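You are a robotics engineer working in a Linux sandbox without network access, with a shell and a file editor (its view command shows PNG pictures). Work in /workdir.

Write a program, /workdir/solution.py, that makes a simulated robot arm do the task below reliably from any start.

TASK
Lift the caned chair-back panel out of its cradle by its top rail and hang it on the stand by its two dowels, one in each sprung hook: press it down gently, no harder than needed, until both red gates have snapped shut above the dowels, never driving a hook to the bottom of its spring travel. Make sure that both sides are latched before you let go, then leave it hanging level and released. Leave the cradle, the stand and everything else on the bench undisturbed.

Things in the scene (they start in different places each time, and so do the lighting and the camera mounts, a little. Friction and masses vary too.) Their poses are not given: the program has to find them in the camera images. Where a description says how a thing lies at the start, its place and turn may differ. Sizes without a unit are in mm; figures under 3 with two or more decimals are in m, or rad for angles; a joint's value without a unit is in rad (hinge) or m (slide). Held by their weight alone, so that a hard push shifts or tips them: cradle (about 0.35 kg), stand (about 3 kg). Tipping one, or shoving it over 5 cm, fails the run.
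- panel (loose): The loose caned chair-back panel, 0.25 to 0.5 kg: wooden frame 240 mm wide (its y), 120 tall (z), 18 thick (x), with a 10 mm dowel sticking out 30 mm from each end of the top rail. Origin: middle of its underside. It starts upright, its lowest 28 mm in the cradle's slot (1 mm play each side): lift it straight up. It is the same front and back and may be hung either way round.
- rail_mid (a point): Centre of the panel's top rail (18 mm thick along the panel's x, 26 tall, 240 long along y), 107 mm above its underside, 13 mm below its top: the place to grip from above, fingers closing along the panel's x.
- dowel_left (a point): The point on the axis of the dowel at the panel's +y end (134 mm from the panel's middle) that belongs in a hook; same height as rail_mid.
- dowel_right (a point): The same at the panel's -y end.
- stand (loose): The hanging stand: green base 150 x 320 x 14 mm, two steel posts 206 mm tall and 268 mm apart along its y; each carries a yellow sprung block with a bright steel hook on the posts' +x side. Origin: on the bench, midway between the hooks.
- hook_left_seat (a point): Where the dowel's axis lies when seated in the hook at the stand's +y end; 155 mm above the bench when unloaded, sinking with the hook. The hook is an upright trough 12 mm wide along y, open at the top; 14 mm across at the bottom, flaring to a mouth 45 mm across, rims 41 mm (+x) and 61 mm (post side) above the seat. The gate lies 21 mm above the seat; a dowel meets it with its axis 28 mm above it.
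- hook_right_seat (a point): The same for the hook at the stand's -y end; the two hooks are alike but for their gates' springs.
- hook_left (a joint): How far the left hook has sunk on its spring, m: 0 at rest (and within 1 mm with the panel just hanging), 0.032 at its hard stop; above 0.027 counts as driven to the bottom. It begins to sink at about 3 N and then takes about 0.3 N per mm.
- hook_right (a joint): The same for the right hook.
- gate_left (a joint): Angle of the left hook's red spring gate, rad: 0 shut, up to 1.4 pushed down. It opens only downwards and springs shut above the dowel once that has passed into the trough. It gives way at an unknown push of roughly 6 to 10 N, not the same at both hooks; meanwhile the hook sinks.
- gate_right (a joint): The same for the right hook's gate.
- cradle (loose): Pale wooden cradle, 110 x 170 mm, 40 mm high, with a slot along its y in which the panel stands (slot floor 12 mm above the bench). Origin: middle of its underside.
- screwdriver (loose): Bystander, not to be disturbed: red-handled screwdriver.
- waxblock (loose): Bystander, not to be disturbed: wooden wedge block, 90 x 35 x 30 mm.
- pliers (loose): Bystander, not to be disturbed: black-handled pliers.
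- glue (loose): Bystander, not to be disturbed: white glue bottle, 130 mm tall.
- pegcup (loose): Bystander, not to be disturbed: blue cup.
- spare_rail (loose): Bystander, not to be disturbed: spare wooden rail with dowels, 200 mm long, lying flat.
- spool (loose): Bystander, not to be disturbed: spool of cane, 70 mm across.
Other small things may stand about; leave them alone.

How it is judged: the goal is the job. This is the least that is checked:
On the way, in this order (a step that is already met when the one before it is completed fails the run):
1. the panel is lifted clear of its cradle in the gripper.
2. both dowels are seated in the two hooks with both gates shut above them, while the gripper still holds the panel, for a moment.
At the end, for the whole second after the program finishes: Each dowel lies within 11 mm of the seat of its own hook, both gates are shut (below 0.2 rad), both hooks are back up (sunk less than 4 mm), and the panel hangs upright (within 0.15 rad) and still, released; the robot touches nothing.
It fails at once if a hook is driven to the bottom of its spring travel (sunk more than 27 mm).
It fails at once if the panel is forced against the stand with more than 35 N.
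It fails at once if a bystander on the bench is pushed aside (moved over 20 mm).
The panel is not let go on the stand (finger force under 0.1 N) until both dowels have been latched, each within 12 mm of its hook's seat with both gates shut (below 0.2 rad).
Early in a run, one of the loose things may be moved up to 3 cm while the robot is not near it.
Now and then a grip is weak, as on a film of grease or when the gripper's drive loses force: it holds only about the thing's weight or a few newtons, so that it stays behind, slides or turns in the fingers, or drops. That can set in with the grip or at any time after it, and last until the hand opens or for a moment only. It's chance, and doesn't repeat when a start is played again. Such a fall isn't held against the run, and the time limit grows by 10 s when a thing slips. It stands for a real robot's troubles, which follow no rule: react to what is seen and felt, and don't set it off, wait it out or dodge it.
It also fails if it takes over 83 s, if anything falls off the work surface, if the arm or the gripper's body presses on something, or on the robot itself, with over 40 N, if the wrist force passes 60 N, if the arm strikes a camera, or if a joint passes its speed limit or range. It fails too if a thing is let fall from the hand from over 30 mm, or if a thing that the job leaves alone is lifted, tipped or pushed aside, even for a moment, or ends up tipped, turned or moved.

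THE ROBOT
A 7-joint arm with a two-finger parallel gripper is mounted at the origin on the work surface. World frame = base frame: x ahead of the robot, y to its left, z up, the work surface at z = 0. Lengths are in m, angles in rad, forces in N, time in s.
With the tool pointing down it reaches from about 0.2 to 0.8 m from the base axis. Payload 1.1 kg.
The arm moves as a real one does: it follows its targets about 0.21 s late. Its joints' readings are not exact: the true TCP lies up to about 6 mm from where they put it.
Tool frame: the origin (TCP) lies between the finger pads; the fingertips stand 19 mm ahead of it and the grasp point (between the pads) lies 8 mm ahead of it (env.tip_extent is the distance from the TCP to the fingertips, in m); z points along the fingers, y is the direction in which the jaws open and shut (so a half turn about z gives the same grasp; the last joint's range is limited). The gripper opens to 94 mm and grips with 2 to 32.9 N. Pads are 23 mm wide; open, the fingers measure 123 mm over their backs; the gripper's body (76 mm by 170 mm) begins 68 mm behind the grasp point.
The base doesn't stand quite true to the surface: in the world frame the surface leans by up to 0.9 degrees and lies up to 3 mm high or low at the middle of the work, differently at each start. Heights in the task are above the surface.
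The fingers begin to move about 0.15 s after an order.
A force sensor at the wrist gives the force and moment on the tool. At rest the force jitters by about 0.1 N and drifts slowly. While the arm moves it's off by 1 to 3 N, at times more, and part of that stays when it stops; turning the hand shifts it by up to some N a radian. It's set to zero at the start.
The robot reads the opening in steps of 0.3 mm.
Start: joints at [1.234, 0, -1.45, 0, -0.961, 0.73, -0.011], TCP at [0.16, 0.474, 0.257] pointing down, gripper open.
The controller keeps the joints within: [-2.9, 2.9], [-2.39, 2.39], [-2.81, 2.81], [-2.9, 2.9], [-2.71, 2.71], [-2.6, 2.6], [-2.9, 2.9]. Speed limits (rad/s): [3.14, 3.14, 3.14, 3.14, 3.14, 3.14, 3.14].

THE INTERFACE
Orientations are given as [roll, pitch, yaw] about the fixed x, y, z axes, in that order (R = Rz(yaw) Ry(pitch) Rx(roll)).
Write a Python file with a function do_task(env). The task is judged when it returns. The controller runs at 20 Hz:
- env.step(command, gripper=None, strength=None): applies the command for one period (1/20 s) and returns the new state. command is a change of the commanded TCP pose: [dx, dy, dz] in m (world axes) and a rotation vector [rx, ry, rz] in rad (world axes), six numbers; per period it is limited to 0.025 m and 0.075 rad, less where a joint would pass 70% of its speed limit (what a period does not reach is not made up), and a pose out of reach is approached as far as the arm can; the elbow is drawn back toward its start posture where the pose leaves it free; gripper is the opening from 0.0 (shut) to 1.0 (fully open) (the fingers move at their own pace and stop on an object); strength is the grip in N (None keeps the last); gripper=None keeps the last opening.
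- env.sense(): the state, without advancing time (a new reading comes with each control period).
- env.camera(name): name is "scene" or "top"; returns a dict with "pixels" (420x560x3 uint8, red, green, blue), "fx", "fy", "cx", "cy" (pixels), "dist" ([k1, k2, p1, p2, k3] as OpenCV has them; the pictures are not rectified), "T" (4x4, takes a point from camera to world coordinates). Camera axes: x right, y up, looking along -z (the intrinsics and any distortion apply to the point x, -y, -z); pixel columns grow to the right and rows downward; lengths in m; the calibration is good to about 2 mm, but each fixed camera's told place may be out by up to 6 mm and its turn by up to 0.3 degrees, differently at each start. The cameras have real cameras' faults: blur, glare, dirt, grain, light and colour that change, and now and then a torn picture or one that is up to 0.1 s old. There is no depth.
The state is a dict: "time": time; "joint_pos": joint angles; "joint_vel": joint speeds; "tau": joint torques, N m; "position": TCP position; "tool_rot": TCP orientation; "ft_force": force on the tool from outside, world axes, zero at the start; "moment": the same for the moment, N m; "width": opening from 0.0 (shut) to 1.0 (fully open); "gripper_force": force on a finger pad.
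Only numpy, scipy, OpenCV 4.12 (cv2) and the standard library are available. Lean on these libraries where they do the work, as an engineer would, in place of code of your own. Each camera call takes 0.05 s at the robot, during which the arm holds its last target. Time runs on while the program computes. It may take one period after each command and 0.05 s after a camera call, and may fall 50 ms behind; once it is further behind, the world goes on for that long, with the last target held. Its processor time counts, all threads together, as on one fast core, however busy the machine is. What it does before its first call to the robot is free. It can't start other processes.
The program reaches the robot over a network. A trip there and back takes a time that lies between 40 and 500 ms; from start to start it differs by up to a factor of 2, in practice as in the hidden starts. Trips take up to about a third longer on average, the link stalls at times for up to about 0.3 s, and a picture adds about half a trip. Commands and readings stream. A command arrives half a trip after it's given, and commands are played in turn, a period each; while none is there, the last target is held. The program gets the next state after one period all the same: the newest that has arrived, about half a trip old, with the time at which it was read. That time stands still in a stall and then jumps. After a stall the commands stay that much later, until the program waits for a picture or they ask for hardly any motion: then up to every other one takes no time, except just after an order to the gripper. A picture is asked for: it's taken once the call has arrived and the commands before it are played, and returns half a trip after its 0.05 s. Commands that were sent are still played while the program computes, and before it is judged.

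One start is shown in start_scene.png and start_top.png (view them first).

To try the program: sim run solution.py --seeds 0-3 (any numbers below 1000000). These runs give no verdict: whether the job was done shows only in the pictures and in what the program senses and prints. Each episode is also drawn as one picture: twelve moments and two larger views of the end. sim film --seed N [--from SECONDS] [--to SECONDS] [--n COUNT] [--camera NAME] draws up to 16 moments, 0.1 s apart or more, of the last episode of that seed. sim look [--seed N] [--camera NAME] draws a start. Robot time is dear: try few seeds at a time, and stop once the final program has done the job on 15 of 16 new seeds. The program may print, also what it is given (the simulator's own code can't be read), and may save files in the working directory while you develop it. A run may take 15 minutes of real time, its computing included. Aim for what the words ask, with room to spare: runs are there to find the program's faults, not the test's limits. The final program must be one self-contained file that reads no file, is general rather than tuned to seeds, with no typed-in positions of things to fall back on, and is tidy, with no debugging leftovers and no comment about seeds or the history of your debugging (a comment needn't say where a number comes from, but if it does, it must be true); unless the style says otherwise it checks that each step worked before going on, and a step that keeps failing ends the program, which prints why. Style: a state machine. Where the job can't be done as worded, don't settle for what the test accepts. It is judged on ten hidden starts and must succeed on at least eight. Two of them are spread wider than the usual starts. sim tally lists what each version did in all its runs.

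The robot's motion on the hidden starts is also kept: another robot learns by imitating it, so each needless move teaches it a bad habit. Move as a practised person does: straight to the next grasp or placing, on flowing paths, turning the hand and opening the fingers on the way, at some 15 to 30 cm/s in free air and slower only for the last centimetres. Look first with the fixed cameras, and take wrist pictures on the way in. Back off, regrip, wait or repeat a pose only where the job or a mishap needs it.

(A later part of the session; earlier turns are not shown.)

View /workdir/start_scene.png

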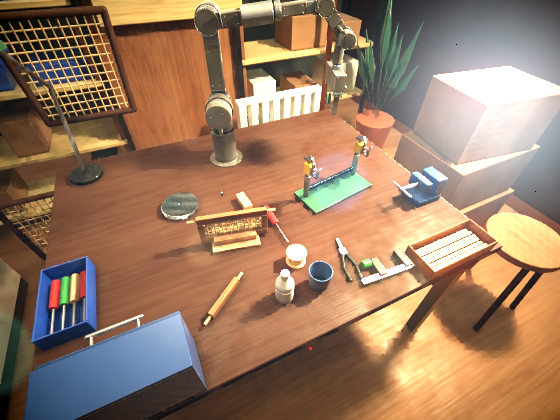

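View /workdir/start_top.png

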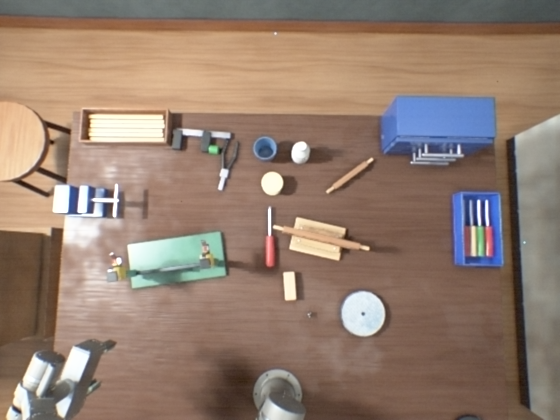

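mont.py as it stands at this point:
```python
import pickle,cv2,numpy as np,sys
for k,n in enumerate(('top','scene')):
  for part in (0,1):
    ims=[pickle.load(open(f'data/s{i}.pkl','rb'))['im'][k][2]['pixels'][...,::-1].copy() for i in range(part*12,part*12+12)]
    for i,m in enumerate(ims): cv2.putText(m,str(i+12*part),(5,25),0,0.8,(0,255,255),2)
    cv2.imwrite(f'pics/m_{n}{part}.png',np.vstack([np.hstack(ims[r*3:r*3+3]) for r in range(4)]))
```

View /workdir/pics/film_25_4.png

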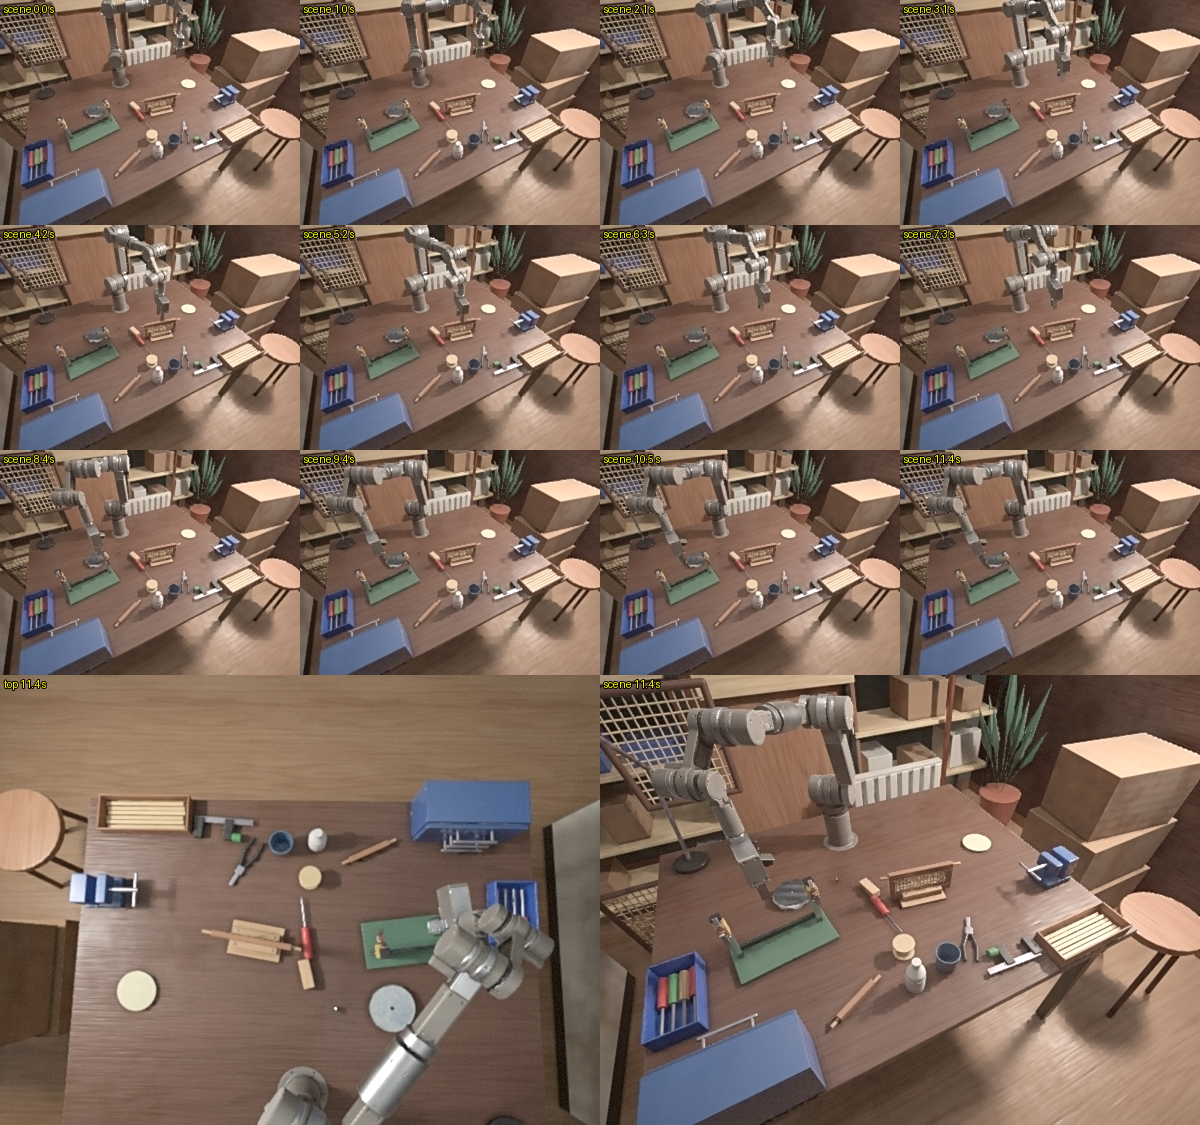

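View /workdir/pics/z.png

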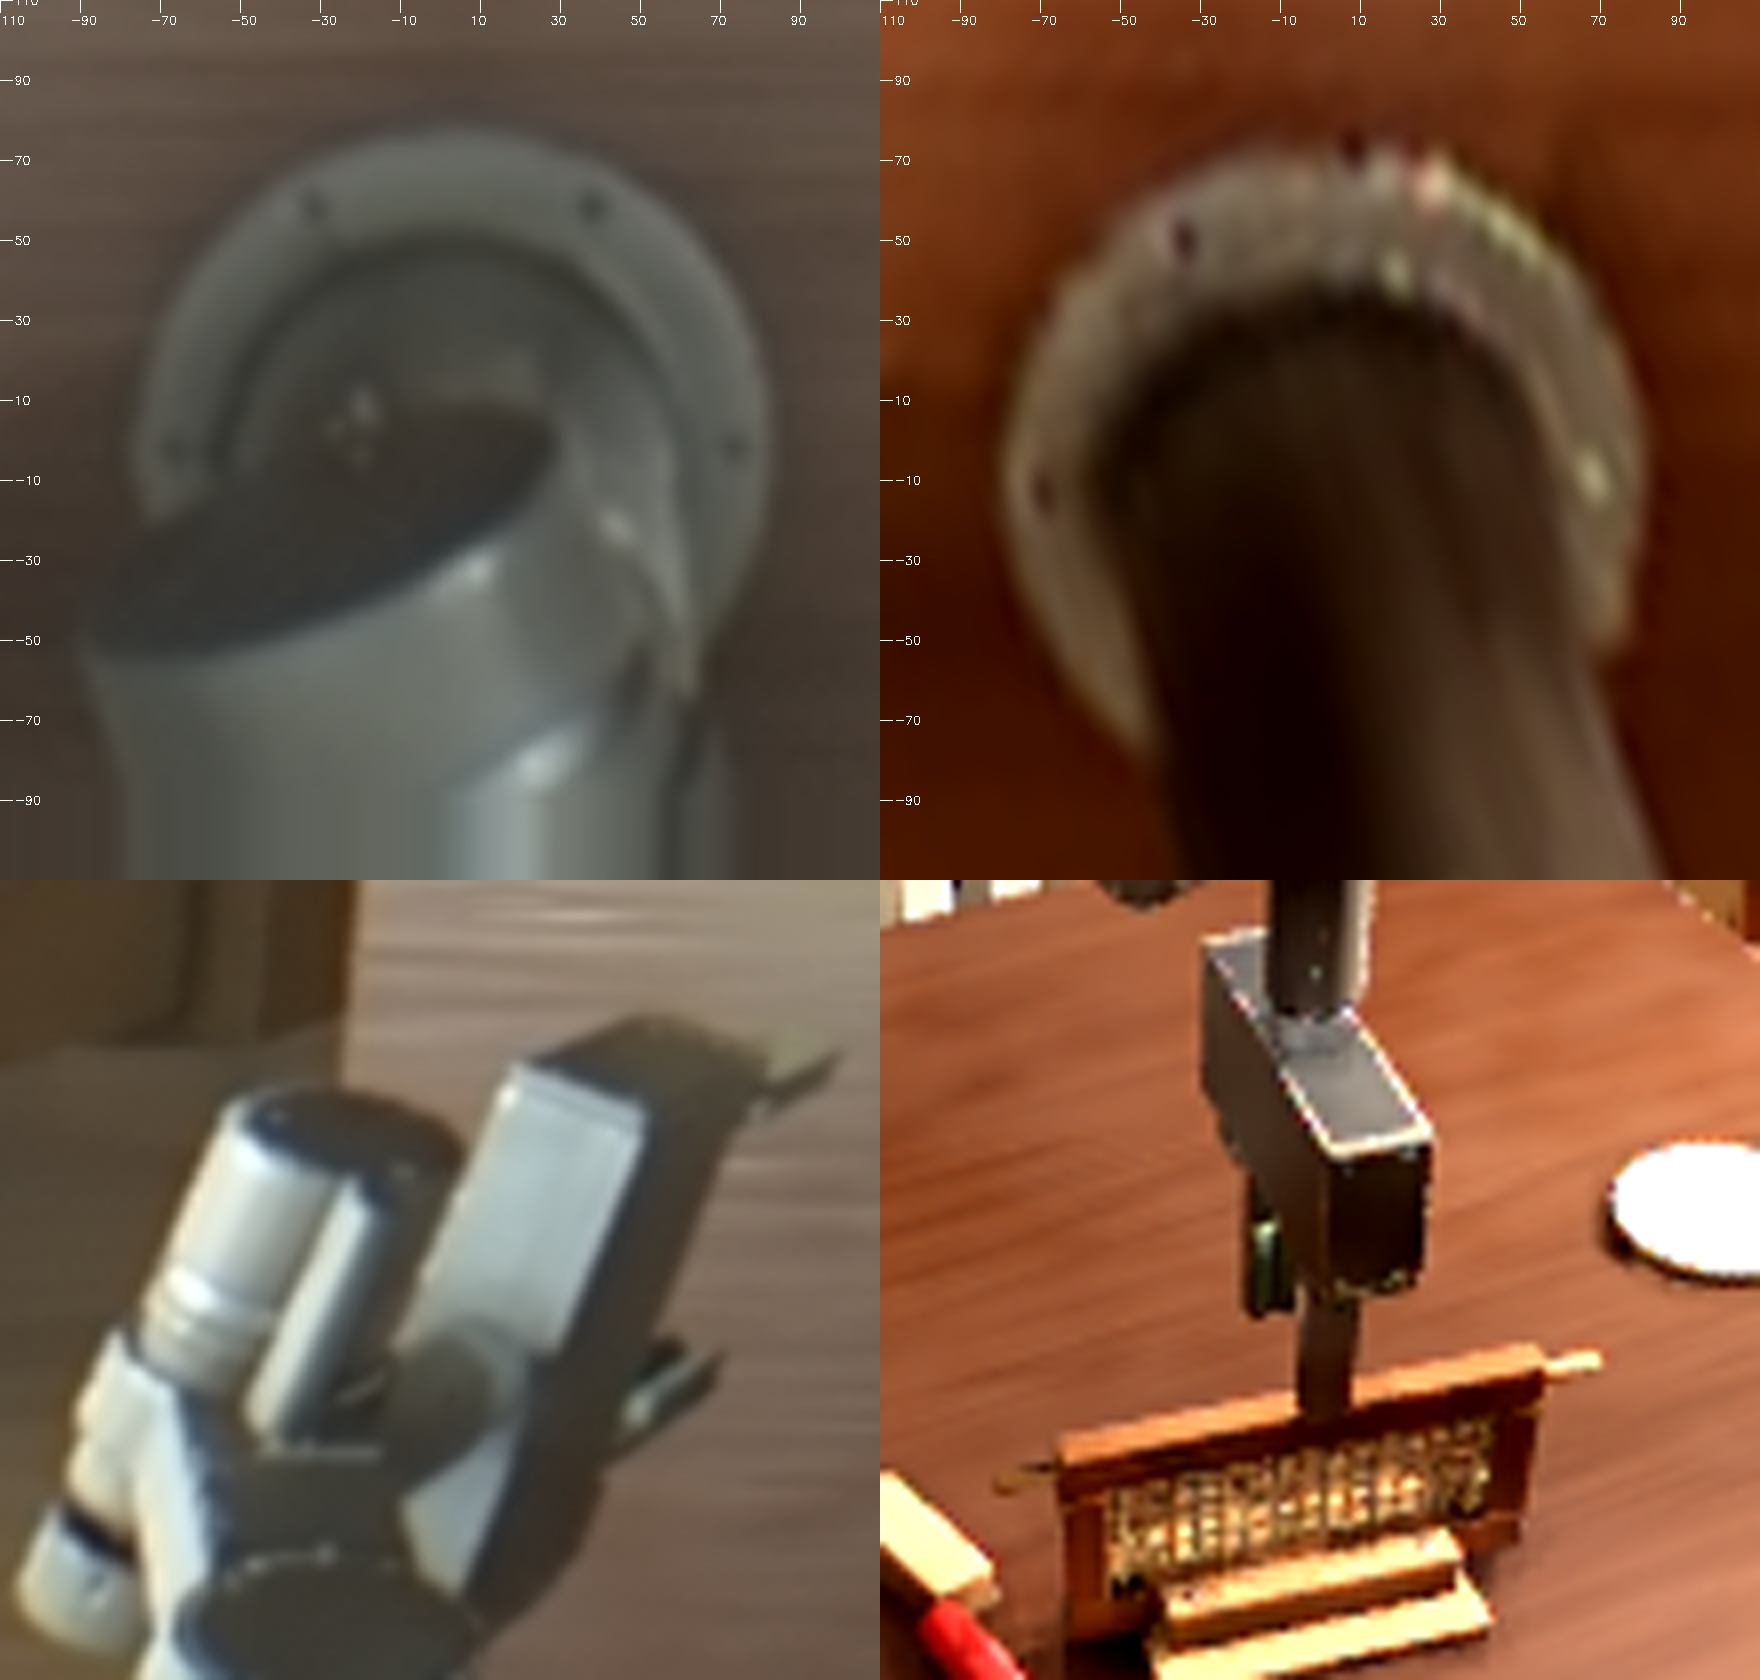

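```bash
cd /workdir; cat > p1_vision.py <<'E'
"""Hang the caned panel in the stand's two sprung hooks.

Sight: edge models of the stand, cradle, panel, hand and robot base are fitted to both
fixed cameras at once, which also finds the cameras' errors and the lean of the bench.
Touch: the wrist sensor weighs the panel, steers the dowels and feels each gate give way.

The panel's frame has its origin at rail_mid. The hand's frame has its origin at the grasp
point, z up and x along the closing direction, so that the two coincide in a perfect grasp.
"""
import itertools
from collections import deque

import cv2
import numpy as np
from scipy.interpolate import BSpline
from scipy.spatial.transform import Rotation

cv2.setNumThreads(1)

MM = 1e-3
DT = 0.05
UP = np.array([0.0, 0.0, 1.0])

RAIL_IN_CRADLE = 119 * MM       # height of rail_mid above the bench
SEAT_HEIGHT = 155 * MM
HOOK_Y = 134 * MM
DOWEL_RADIUS = 5 * MM
PLATE_X = -18 * MM              # middle of the stand's green base in the stand's frame
FLANGE_RADIUS, FLANGE_HEIGHT = 80 * MM, 7 * MM


def boxes(*rows, paired=()):
    """Boxes [box, axis, low/high] from rows (x0, x1, y0, y1, z0, z1) in mm; pairs mirror in y."""
    mirrored = [(x0, x1, -y1, -y0, z0, z1) for x0, x1, y0, y1, z0, z1 in paired]
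    return np.array([*rows, *paired, *mirrored], float).reshape(-1, 3, 2) * MM


SHAPES = {
    "stand": boxes((-93, 57, -160, 160, 0, 14),                     # base
                   paired=[(-57, -27, 119, 149, 218, 224),          # cap
                           (-55, -12, 120, 148, 135, 180),          # yellow block
                           (-51, -33, 125, 143, 14, 135)]),         # post
    "cradle": boxes((-55, 55, -85, 85, 0, 12)),
    "panel": boxes((-9, 9, -120, 120, -107, 13)),
    "hand": boxes((-85, 85, -22, 22, 70, 150)),
    "robot": boxes(),
}
# Parts that hide edges but are not fitted themselves.
SCREENS = {
    "stand": boxes((-48, -36, -125, 125, 45, 72),                   # cross bar
                   paired=[(-10, 24, 127, 141, 146, 198), (-27, -7, 127, 141, 176, 218)]),   # hook
    "cradle": boxes((-30, -10, -72, 72, 12, 41), (10, 30, -72, 72, 12, 41)),    # slot walls
    "hand": boxes((-45, 45, -13, 13, -12, 70),                      # fingers
                  (-30, 30, -30, 75, 152, 230), (-90, 90, -95, 95, 230, 450)),  # wrist
}


class Failure(Exception):
    """The job cannot go on; the text says why."""


def frame(position=(0, 0, 0), rotvec=(0, 0, 0)):
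    pose = np.eye(4)
    pose[:3, :3] = cv2.Rodrigues(np.array(rotvec, float))[0]
    pose[:3, 3] = position
    return pose


def apply(pose, points):
    return np.asarray(points) @ pose[:3, :3].T + pose[:3, 3]


def unapply(pose, points):
    return (np.asarray(points) - pose[:3, 3]) @ pose[:3, :3]


def rotvec_of(pose):
    return Rotation.from_matrix(pose[:3, :3]).as_rotvec()


def yaw_of(pose):
    return np.arctan2(-pose[0, 1], pose[1, 1])


# ---------------------------------------------------------------------------- sight

def sample(image, pixels):
    pixels = pixels.astype(np.float32)
    return cv2.remap(image, pixels, None, cv2.INTER_LINEAR, borderMode=cv2.BORDER_REPLICATE)


class Picture:
    """One camera picture with its calibration and colour gradients."""

    def __init__(self, name, shot):
        self.name, self.shot, self.pose = name, shot, np.array(shot["T"])
        self.rgb = shot["pixels"].astype(np.float32)
        tone = cv2.GaussianBlur(np.sqrt(self.rgb + 10) * 16, (0, 0), 0.6)
        self.du = cv2.Scharr(tone, cv2.CV_32F, 1, 0, scale=1 / 32)
        self.dv = cv2.Scharr(tone, cv2.CV_32F, 0, 1, scale=1 / 32)
        self.grain = 1.0 + float(np.median(np.linalg.norm(self.dv[::5, ::5], axis=-1)))

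    def project(self, pose, points):
        local = unapply(pose, points)
        xy = local[..., :2] / local[..., 2:] * [-1, 1]
        r2 = (xy ** 2).sum(-1, keepdims=True)
        k1, k2, p1, p2, k3 = self.shot["dist"]
        xy = (xy * (1 + r2 * (k1 + r2 * (k2 + r2 * k3)))
              + 2 * xy.prod(-1, keepdims=True) * [p1, p2] + (r2 + 2 * xy ** 2) * [p2, p1])
        return xy * [self.shot["fx"], self.shot["fy"]] + [self.shot["cx"], self.shot["cy"]]

    def slope(self, pixels, normals):
        """Colour gradient at pixels[edge, sample] along each edge's normal."""
        normals = normals.astype(np.float32)[:, None, None]
        return sample(self.du, pixels) * normals[..., 0] + sample(self.dv, pixels) * normals[..., 1]

    def find_plates(self, feature, box):
        """The best few (x, y, yaw) of a flat box whose feature value is above its surroundings'."""
        cell, pad = 4 * MM, 50
        xs, ys = np.arange(0.1, 0.82, cell), np.arange(-0.66, 0.66, cell)
        grid = np.stack(np.broadcast_arrays(xs[:, None], ys, box[2, 1]), -1)
        plan = cv2.GaussianBlur(sample(feature, self.project(self.pose, grid)), (0, 0), 1)
        gradient = np.stack(np.gradient(plan))
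        gradient /= np.hypot(*gradient) + 0.02
        half = np.diff(box[:2]).ravel() / 2 / cell
        yaws = np.radians(np.arange(-90, 90, 4))
        scores = np.zeros((len(yaws), *plan.shape), np.float32)
        for score, yaw in zip(scores, yaws):
            axes = frame(rotvec=yaw * UP)[:2, :2].T.astype(np.float32)
            for k in (0, 1):
                across = np.pad(axes[k, 0] * gradient[0] + axes[k, 1] * gradient[1], pad)
                for side, along in itertools.product((1, -1), np.linspace(-0.85, 0.85, 8)):
                    offset = side * half[k] * axes[k] + along * half[1 - k] * axes[1 - k]
                    i, j = np.rint(offset).astype(int) + pad
                    score -= side * across[i:i + len(xs), j:j + len(ys)]
        best, found = scores.max(0), []
        for _ in range(3):
            j, i = cv2.minMaxLoc(best)[3]
            found.append(np.array([xs[i], ys[j], yaws[scores[:, i, j].argmax()]]))
            cv2.circle(best, (j, i), 15, 0, -1)
        return found


def outline(body, eye):
    """Middles and half-length vectors of short pieces of a body's edges that face the eye."""
    lines = []
    for box in SHAPES[body]:
        facing = np.stack([eye < box[:, 0], eye > box[:, 1]], 1)
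        for axis, i, j in itertools.product(range(3), (0, 1), (0, 1)):
            a, b = (axis + 1) % 3, (axis + 2) % 3
            if (facing[a, i] or facing[b, j]) and np.ptp(box[axis]) > 15 * MM:
                ends = np.empty((2, 3))
                ends[:, axis], ends[:, a], ends[:, b] = box[axis] + [2 * MM, -2 * MM], box[a, i], box[b, j]
                lines.append(ends)
    if body == "panel":
        rim = np.array([eye[2], 0, -eye[0]]) * DOWEL_RADIUS / np.hypot(eye[0], eye[2])
        for out in np.array([[0, MM, 0], [0, -MM, 0]]):
            lines += [(124 * out + rim, 148 * out + rim), (124 * out - rim, 148 * out - rim),
                      (150 * out, 150 * out + 0.6 * rim), (150 * out, 150 * out - 0.6 * rim)]
    if body == "robot":
        arc = [np.array([FLANGE_RADIUS * np.cos(a), FLANGE_RADIUS * np.sin(a), FLANGE_HEIGHT])
               for a in np.arctan2(eye[1], eye[0]) + np.linspace(-1.6, 1.6, 25)]
        lines += zip(arc, arc[1:])
    middles, halves = [], []
    for start, end in lines:
        count = max(1, round(np.sqrt(np.linalg.norm(end - start) / (4 * MM))))
        half = (end - start) / (2 * count)
        middles += [start + (2 * k + 1) * half for k in range(count)]
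        halves += [half] * count
    return np.array(middles), np.array(halves)


def hidden(points, eye, solids):
    """Which points have one of the boxes between them and the eye."""
    ray = eye - points
    ray /= np.linalg.norm(ray, axis=1, keepdims=True)
    reach = (solids + [0.3 * MM, -0.3 * MM] - points[:, None, :, None]) / (ray[:, None, :, None] + 1e-12)
    enter, leave = reach.min(3).max(2), reach.max(3).min(2)
    return (leave > np.maximum(enter, 0)).any(1)


class World:
    """Estimate of everything seen: one state vector with its covariance, updated by each look."""

    PART = {"top": slice(0, 6), "scene": slice(6, 12),      # error of each camera's told pose
            "bench": slice(12, 15),                         # height and lean
            "stand": slice(15, 18), "cradle": slice(18, 21),    # x, y, yaw on the bench
            "panel": slice(21, 27),                         # offset from its place in its holder
            "hand": slice(27, 33)}                          # error of the hand's told pose
    ON_BENCH = (0.02, 0.02, 0.1)
    IN_CRADLE = (1.5 * MM, 4 * MM, 0.3 * MM, 0.002, 0.015, 0.004)

    def __init__(self, hand):
        camera = [3.5 * MM] * 3 + [0.003] * 3
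        self.state = np.zeros(33)
        self.cov = np.diag(np.square([*camera, *camera, 2 * MM, 0.008, 0.008, *self.ON_BENCH,
                                      *self.ON_BENCH, *self.IN_CRADLE, *[2.5 * MM] * 3, *[0.004] * 3]))
        self.told_hand = hand
        self.holder = "cradle"

    def forget(self, part, spread):
        """Make a part of the state independent of the rest, with a new spread."""
        rows = self.PART[part]
        self.cov[rows, :] = self.cov[:, rows] = 0
        self.cov[rows, rows] = np.diag(np.square(spread))

    def loosen(self, part, spread):
        rows = self.PART[part]
        self.cov[rows, rows] += np.diag(np.square(spread))

    def pass_panel(self, holder, spread):
        self.holder = holder
        self.state[self.PART["panel"]] = 0
        self.forget("panel", spread)

    def pose(self, body, state=None):
        state = self.state if state is None else state
        if body == "robot":
            return np.eye(4)
        value = state[self.PART[body]]
        if body == "bench":
            middle = np.array([0.45, 0, 0])
            return frame(middle + value[0] * UP, (value[1], value[2], 0)) @ frame(-middle)
        if body == "hand":
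            return frame(value[:3]) @ self.told_hand @ frame(rotvec=value[3:])
        if body == "panel":
            height = {"cradle": RAIL_IN_CRADLE, "hand": 0, "stand": SEAT_HEIGHT}[self.holder]
            return self.pose(self.holder, state) @ frame(value[:3] + height * UP, value[3:])
        return self.pose("bench", state) @ frame((value[0], value[1], 0), value[2] * UP)

    def eye(self, picture, state):
        error = state[self.PART[picture.name]]
        return picture.pose @ frame(error[:3], error[3:])

    def pixels(self, picture, body, points, state=None):
        state = self.state if state is None else state
        return picture.project(self.eye(picture, state), apply(self.pose(body, state), points))

    def edges(self, picture, body):
        """A body's visible edge pieces: model points, pixels, pixel half-lengths and normals."""
        eye, pose = self.eye(picture, self.state)[:3, 3], self.pose(body)
        points, halves = outline(body, unapply(pose, eye))
        pixels = self.pixels(picture, body, points)
        along = self.pixels(picture, body, points + halves) - pixels
        length = np.linalg.norm(along, axis=1)
        keep = (length > 0.3) & ((pixels > 4) & (pixels < np.array(picture.rgb.shape[1::-1]) - 5)).all(1)
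        for other in ("stand", "cradle", "panel", "hand"):
            there = self.pose(other)
            solids = np.concatenate([SHAPES[other], SCREENS.get(other, boxes())])
            keep &= ~hidden(unapply(there, apply(pose, points)), unapply(there, eye), solids)
        normals = along[keep, ::-1] * [1, -1] / length[keep, None]
        return points[keep], pixels[keep], along[keep], normals

    def jacobian(self, picture, body, points, columns):
        steps = np.eye(len(self.state))[columns] * 1e-5
        moved = np.stack([self.pixels(picture, body, points, self.state + step) for step in steps], -1)
        return (moved - self.pixels(picture, body, points)[..., None]) / 1e-5

    @staticmethod
    def support(picture, pixels, normals):
        """How much each of pixels[edge, trial] looks like an edge with the given normal, 0 to 1."""
        across = np.square(picture.slope(pixels, normals)).sum(-1)
        along = np.square(picture.slope(pixels, normals[:, ::-1] * [1, -1])).sum(-1)
        return across / (across + 4 * along + (3 * picture.grain) ** 2)

    def best_shift(self, picture, body, reach):
        """The shift in pixels that best lays a body's outline on a picture, and its support."""
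        _, pixels, _, normals = self.edges(picture, body)
        if len(pixels) < 4:
            return np.zeros(2), 0.0
        steps = np.arange(-reach, reach + 0.1, 0.5)
        shifts = np.array(list(itertools.product(steps, steps)))
        score = self.support(picture, pixels[:, None] + shifts, normals).mean(0)
        return shifts[score.argmax()], score.max()

    def search(self, pictures, body, offsets, also=()):
        """Move a body to the best supported of a grid of offsets to its part of the state."""
        trials = np.array(list(itertools.product(*offsets)))
        score = np.zeros(len(trials))
        for picture, seen in itertools.product(pictures, (body, *also)):
            points, pixels, _, normals = self.edges(picture, seen)
            if len(points):
                moves = self.jacobian(picture, seen, points, self.PART[body]) @ trials.T
                score += self.support(picture, pixels[:, None] + moves.transpose(0, 2, 1), normals).sum(0)
        self.state[self.PART[body]] += trials[score.argmax()]

    def match(self, picture, body, shift, reach):
        """For each visible edge piece, the offset along its normal to the picture's edge, and a weight."""
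        points, pixels, along, normals = self.edges(picture, body)
        if not len(points):
            return points, normals, np.zeros(0), np.zeros(0)
        steps, spread = np.arange(-4, 4.1, 0.25), np.linspace(-0.85, 0.85, 7)
        grid = ((pixels + shift)[:, None, None] + steps[:, None, None] * normals[:, None, None]
                + spread[:, None] * along[:, None, None])
        slope = picture.slope(grid.reshape(len(points), -1, 2), normals)
        profile = np.linalg.norm(slope.reshape(*grid.shape[:3], 3).mean(2), axis=-1)
        profile = cv2.GaussianBlur(profile, (7, 1), 1.2)
        peaks = np.zeros_like(profile)
        inner = profile[:, 1:-1]
        peaks[:, 1:-1] = inner * ((inner >= profile[:, :-2]) & (inner > profile[:, 2:]))
        best = (peaks * np.exp(-0.5 * (steps / reach) ** 2)).argmax(1)
        strength = peaks[np.arange(len(points)), best] ** 2
        return points, normals, steps[best] + normals @ shift, strength / (strength + (2 * picture.grain) ** 2)

    def fit(self, pictures, bodies, shifts=None):
        """Iterated, robust Kalman update on the bodies' edges. Returns each body's matched share."""
        prior, information = self.state.copy(), np.linalg.inv(self.cov)
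        for turn, reach in enumerate((1.5, 1.2, 1.0)):
            rows, misses, weights, owners = [], [], [], []
            for picture, body in itertools.product(pictures, bodies):
                shift = shifts[picture.name, body] if shifts and turn == 0 else np.zeros(2)
                points, normals, miss, weight = self.match(picture, body, shift, reach)
                parts = {picture.name, "bench", body, self.holder} - {"robot"}
                columns = np.r_[tuple(self.PART[part] for part in parts)]
                row = np.zeros((len(points), len(prior)))
                row[:, columns] = np.einsum("nk,nkc->nc", normals, self.jacobian(picture, body, points, columns))
                rows.append(row)
                misses.append(miss)
                weights.append(weight)
                owners += [body] * len(points)
            rows, misses, weights = map(np.concatenate, (rows, misses, weights))
            left = np.zeros(len(misses)) if turn == 0 else misses
            for _ in range(6):
                weighted = rows.T * weights / (1 + (left / 0.6) ** 2) / 0.6 ** 2
                hessian = information + weighted @ rows
                step = np.linalg.solve(hessian, weighted @ misses + information @ (prior - self.state))
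                left = misses - rows @ step
            self.state += step
        self.cov = np.linalg.inv(hessian)
        good, owners = (np.abs(left) < 0.8) & (weights > 0.4), np.array(owners)
        return {body: good[owners == body].sum() / max(10, (owners == body).sum()) for body in bodies}

    def survey(self, top, scene):
        """Find the stand and the cradle with its panel from nothing, and calibrate the cameras."""
        red, green, _ = cv2.split(top.rgb)
        plates = top.find_plates((green - red) / (top.rgb.mean(-1) + 40), SHAPES["stand"][0])
        stands = [np.array([x - PLATE_X * np.cos(yaw), y - PLATE_X * np.sin(yaw), yaw])
                  for x, y, heading in plates[:1] for yaw in (heading, heading + np.pi)]
        cradles = top.find_plates(np.log(red + green + 40), SHAPES["cradle"][0])
        near = np.arange(-4, 5, 2) * MM
        for body, also, candidates in (("stand", (), stands), ("cradle", ("panel",), cradles)):
            rated = []
            for candidate in candidates:
                self.state[self.PART[body]] = candidate
                self.search([top], body, (near, near, np.linspace(-0.05, 0.05, 11)), also)
                score = sum(self.best_shift(picture, seen, reach)[1]
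                            for picture, reach in ((top, 1), (scene, 6)) for seen in (body, *also))
                rated.append((score, tuple(self.state[self.PART[body]])))
            self.state[self.PART[body]] = max(rated)[1]
        bodies = ("stand", "cradle", "panel", "robot")
        shifts = {(picture.name, body): self.best_shift(picture, body, 5 if body == "robot" else reach)[0]
                  for picture, reach in ((top, 1), (scene, 6)) for body in bodies}
        return self.fit((top, scene), bodies, shifts)
E
cat > dv.py <<'E'
from p1_vision import *
import pickle,time,sys
np.set_printoptions(precision=1,suppress=True,linewidth=220)
G=Rotation.from_euler('xyz',[np.pi,0,-np.pi/2]).as_matrix().T
def hand(s):
    R=Rotation.from_euler('xyz',s['tool_rot']).as_matrix();T=np.eye(4);T[:3,:3]=R@G;T[:3,3]=s['position']+R[:,2]*.008;return T
def draw(w,p,body,bodies=('stand','cradle','panel','hand','robot'),hw=70,hh=50,s=4):
    px=w.pixels(p,body,np.array([[0,0,{'stand':.1,'panel':-.03}.get(body,0)]]))[0];o=np.clip(np.rint(px).astype(int)-[hw,hh],0,[560-2*hw,420-2*hh])
    m=cv2.resize(p.shot['pixels'][o[1]:o[1]+2*hh,o[0]:o[0]+2*hw,::-1],None,fx=s,fy=s,interpolation=cv2.INTER_CUBIC)
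    for b in bodies:
        _,uv,al,n=w.edges(p,b);_,_,miss,wt=w.match(p,b,np.zeros(2),1)
        for u,a,e,k in zip(uv,al,miss,wt):
            f=lambda q:tuple(np.rint(((q-o+.5)*s-.5)*16).astype(int))
            cv2.line(m,f(u-.6*a),f(u+.6*a),(255,255,0) if abs(e)<.8 and k>.4 else (255,0,255),1,cv2.LINE_AA,4)
    return m
def first(i,k=0):
    d=pickle.load(open(f'data/s{i}.pkl','rb'));P=[Picture(n,c) for n,_,c in d['im'][k:k+2]]
    w=World(hand(d['s0']));q=w.survey(*P);return w,P,q
if __name__=='__main__':
    ims=[]
    for i in range(24):
        t=time.process_time();w,P,q=first(i);t=time.process_time()-t;w2=first(i,2)[0]
        print(i,'%.2f'%t,[round(float(v),2) for v in q.values()],w.state[:27]*1e3,(w2.state-w.state)[15:21]*1e3)
        ims.append(np.hstack([draw(w,p,b,hw=60,hh=45) for b in('stand','panel') for p in P]))
    for k in range(5):cv2.imwrite(f'pics/f{k}.png',np.vstack(ims[5*k:5*k+5]))
E
OMP_NUM_THREADS=1 python3 dv.py
```

View /workdir/pics/f0.png

```text
0 0.50 [0.56, 0.87, 0.86, 1.0] [   2.1   -1.3    2.7   -1.    -1.6    0.5    1.2   -5.5   -0.5   -3.8    0.9   -0.6    1.2    9.6   -4.   596.9  282.7  204.4  530.1 -141.5 -166.2    0.8   -0.2    0.    -0.2    4.3    0.6] [-0.2  0.2  1.   0.1  0.2 -0.2]
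1 0.47 [0.65, 0.8, 0.71, 1.0] [   4.6    0.8    4.     2.9   -3.8    0.     2.2   -1.4    4.6    3.     2.    -0.3    1.7   -1.     3.8  558.  -274.1  117.7  387.4  307.1  269.4    0.7   -0.7    0.1    0.3    1.2   -0.2] [ 0.   0.5  0.7 -0.6  0.4 -1.6]
2 0.46 [0.69, 0.88, 0.76, 0.97] [   0.9   -2.4   -1.2   -3.1   -0.4    0.9   -1.6   -0.1    4.3   -1.1    2.4   -0.2   -0.5   11.4   -3.9  486.6  250.7 -161.5  472.5 -316.8 -242.7    0.6   -0.9   -0.    -0.6    2.1   -0.1] [ 0.3  0.1 -0.5  0.2 -0.1  0.3]
3 0.45 [0.62, 0.81, 0.83, 1.0] [  -1.8    1.7   -0.1   -0.7    1.2   -0.1    0.3    2.     3.7    1.1   -0.6   -0.5   -1.7    5.2  -13.8  496.1 -278.9  160.9  475.5  267.1  120.     0.2    1.1   -0.    -0.4  -14.2   -0.6] [ 0.  -0.   0.7  0.1  0.3 -0.3]
4 0.48 [0.63, 0.95, 0.86, 1.0] [   1.5    0.9    2.4    2.4   -0.4    3.2    0.1   -4.7   -0.4   -1.7   -0.6   -2.2    1.8   -0.7    2.8  479.  -339.1  124.8  470.6  158.1 -170.5   -0.4    0.7    0.1   -0.1   11.8   -0.5] [-0.1 -0.2 -0.6  0.1 -0.1  0.1]
5 0.45 [0.59, 0.84, 0.77, 0.98] [   1.9    1.8    4.5   -0.3   -0.3    2.8   -0.1    0.4   -1.2   -0.7   -0.5   -2.5   -0.6   10.4   -7.6  622.8 -203.  -400.9  448.3  161.9 -130.     1.2    0.4    0.1   -0.2    9.7    0. ] [-0.2 -0.  -1.  -0.  -0.   1.2]
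6 0.39 [0.6, 0.85, 0.88, 0.97] [  -1.5    1.3    2.2    2.     1.7   -0.5    0.4   -0.6   -2.6    0.8    0.5   -1.6    2.9    3.4   11.3  417.7  299.6  326.2  432.5 -178.9  -73.6   -0.9   -1.     0.    -0.5   21.4    0.1] [-0.3  0.1  2.2 -0.2 -0.2  0.6]
7 0.35 [0.66, 0.87, 0.78, 1.0] [  -1.8    0.5    1.9    0.4   -0.3   -2.2   -0.1   -2.5   -0.4   -2.     1.5    1.3   -0.7   12.3   -4.6  477.9  248.9 -124.5  578.4 -298.7 -187.8   -0.4   -0.4    0.1   -0.5   -4.1    0.3] [-0.  -0.1 -0.   0.   0.1  0.3]
8 0.35 [0.63, 0.88, 0.76, 1.0] [  -1.6    1.1    1.    -0.2   -0.7    0.6   -2.5    3.4   -2.5    3.4    0.2    0.3    1.2   -0.8    4.3  457.8  266.3 -119.3  485.  -136.9  144.9   -0.    -0.2    0.    -0.4   -2.    -0.4] [-0.1  0.1  0.8 -0.1  0.  -0.2]
9 0.38 [0.66, 0.77, 0.87, 1.0] [   2.7   -3.7    1.6   -2.4   -1.6    1.    -0.2   -2.2    3.6   -0.5    1.9   -0.2    1.1    2.2    5.1  502.1 -118.3   55.7  528.5  335.1 -112.9   -0.1    2.7    0.     0.3   -9.2   -0.3] [ 0.   0.3  0.2  0.  -0.1  0.7]
10 0.34 [0.68, 0.87, 0.84, 1.0] [   0.6   -0.5    1.2    0.7   -0.8    1.8   -2.8   -1.2    0.1    0.6    3.1   -1.3    2.2    5.6    8.   453.3  201.   -45.7  525.8 -271.5  -86.3    0.4   -0.7    0.    -0.4    4.8    0.1] [ 0.1  0.1  0.  -0.  -0.1 -0.4]
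11 0.35 [0.6, 0.85, 0.89, 1.0] [   2.4    1.     3.2   -2.1   -2.5    1.2   -1.7    2.3    4.2    4.4    1.2    1.1    1.1   -7.9  -12.7  424.4  236.9   27.2  506.9 -280.6   60.     0.8   -0.1    0.    -0.3    1.2   -0.2] [0.3 0.4 1.6 0.4 0.  1.1]
12 0.36 [0.64, 0.76, 0.72, 1.0] [  -0.5    4.2    0.8    2.4   -0.1   -0.     1.4   -0.1    3.3   -0.2   -2.8    1.4   -2.2   -3.2   -8.8  482.9 -283.8  187.8  431.4  323.5  -94.1   -0.9   -1.3    0.    -0.7   20.     0.3] [-0.4  0.   0.  -0.2 -0.1 -0.6]
13 0.36 [0.59, 0.86, 0.92, 1.0] [   0.9   -0.2    2.1   -2.3   -2.2   -0.1   -0.4   -0.7    3.     0.4    0.4    1.7    1.3    1.1   -3.   558.9  317.6  188.9  544.7 -204.6  146.3    1.2   -0.2    0.     0.3   -2.6    0.2] [-0.  -0.  -0.  -0.2  0.2  0.6]
14 0.62 [0.62, 0.7, 0.79, 0.98] [   2.1    2.2    2.     0.5   -1.4   -0.    -0.8   -1.     1.9    0.4    1.5    1.4    0.7   -5.    -9.6  575.1  208.3  -64.6  497.8 -337.1   94.8    0.8    1.     0.     0.3   -0.2   -0.4] [ 0.1  0.2  0.6  0.1  0.1 -0.7]
15 0.60 [0.65, 0.72, 0.95, 1.0] [   2.4    0.8    1.9    0.3   -1.1   -1.3    1.     1.3    5.1    0.1    2.9    0.1   -1.8   13.8   -4.6  446.6 -296.7  182.   518.   176.6 -287.3    0.5    1.2    0.1   -0.1    1.7   -0.4] [ 0.2  0.1 -0.1  0.1  0.1  1.3]
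16 0.46 [0.65, 0.74, 0.94, 1.0] [  -1.7    2.4   -0.2    0.4    2.5    2.    -3.9    0.8    5.8    0.2    2.2   -0.5    0.2   -3.7    1.5  549.6 -230.8  475.   475.1   98.1  -94.     0.4    1.5    0.1   -0.1   11.2   -0.9] [-0.  -0.2  0.5  0.3 -0.   1.4]
17 0.35 [0.65, 0.9, 0.8, 1.0] [   2.9    3.7    4.2    3.4   -2.7    1.6   -0.2    0.4   -3.5    1.7    1.4   -2.1    1.    14.1   -2.3  472.4  280.3  138.   447.7 -296.2  -79.7   -1.     0.4    0.1   -0.5    8.2    0.1] [-0.1  0.2  1.9 -0.4  0.   2.3]
18 0.34 [0.66, 0.77, 0.82, 1.0] [   2.7    0.5    2.8   -2.3   -1.4   -0.4   -2.4    2.5    1.6    1.7    4.2    0.7   -0.3    7.8  -11.5  430.8 -295.8  234.9  476.5  178.9  136.     0.2    1.3    0.    -0.1   -1.8   -0.3] [-0.   0.2  1.  -0.1  0.2  0.6]
19 0.33 [0.64, 1.0, 0.89, 0.95] [   1.    -1.3    4.1   -1.9   -2.9   -0.2    0.1   -2.4    1.3   -0.9   -0.1    2.    -1.4    6.5   -5.2  559.4 -287.   126.4  473.9  154.4 -258.3   -1.2    0.9    0.1    0.3   25.9    0.4] [ 0.  -0.   0.4  0.1  0.  -0.5]
20 0.35 [0.68, 0.8, 0.81, 0.98] [  -2.2    0.5   -3.1    0.8    1.    -2.2    0.2    0.     3.5    2.1   -0.1    2.3    0.4   -6.4   -4.2  510.7 -193.9  457.9  535.2  249.8    6.9   -0.2    1.4    0.     0.    22.6    0.1] [ 0.1 -0.  -0.4  0.1  0.3  1.5]
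21 0.35 [0.69, 0.87, 0.83, 0.91] [   5.1   -2.8   -0.5   -0.7   -2.8    0.7    1.2   -3.     2.    -1.5    1.5    0.5    1.7   -4.8    6.2  552.7  164.  -364.5  595.8 -286.3 -245.8    0.5   -0.8    0.    -0.8   -1.2    0.2] [-0.1  0.3 -0.1  0.   0.3  0.3]
22 0.33 [0.64, 0.91, 0.7, 1.0] [  -0.1    2.6    1.     1.1    0.4    0.7   -1.    -1.8    7.    -3.6    0.4    1.2   -3.6   -4.2   -1.3  496.8 -374.    72.4  443.8  347.    93.3    0.1    0.3   -0.    -0.3    4.8    0.7] [-0.   0.   0.8  0.1 -0.3 -0.4]
23 0.34 [0.64, 0.79, 0.74, 1.0] [  -0.1    1.     0.2   -0.4    1.     1.9   -1.7   -1.6    7.4   -2.1    1.1   -0.3   -1.2   -3.1   -2.8  501.6 -235.3  240.8  415.1  280.3  164.3   -0.2    2.    -0.    -0.5   10.7   -0.1] [-0.1 -0.   0.3 -0.1 -0.1 -0. ]
```

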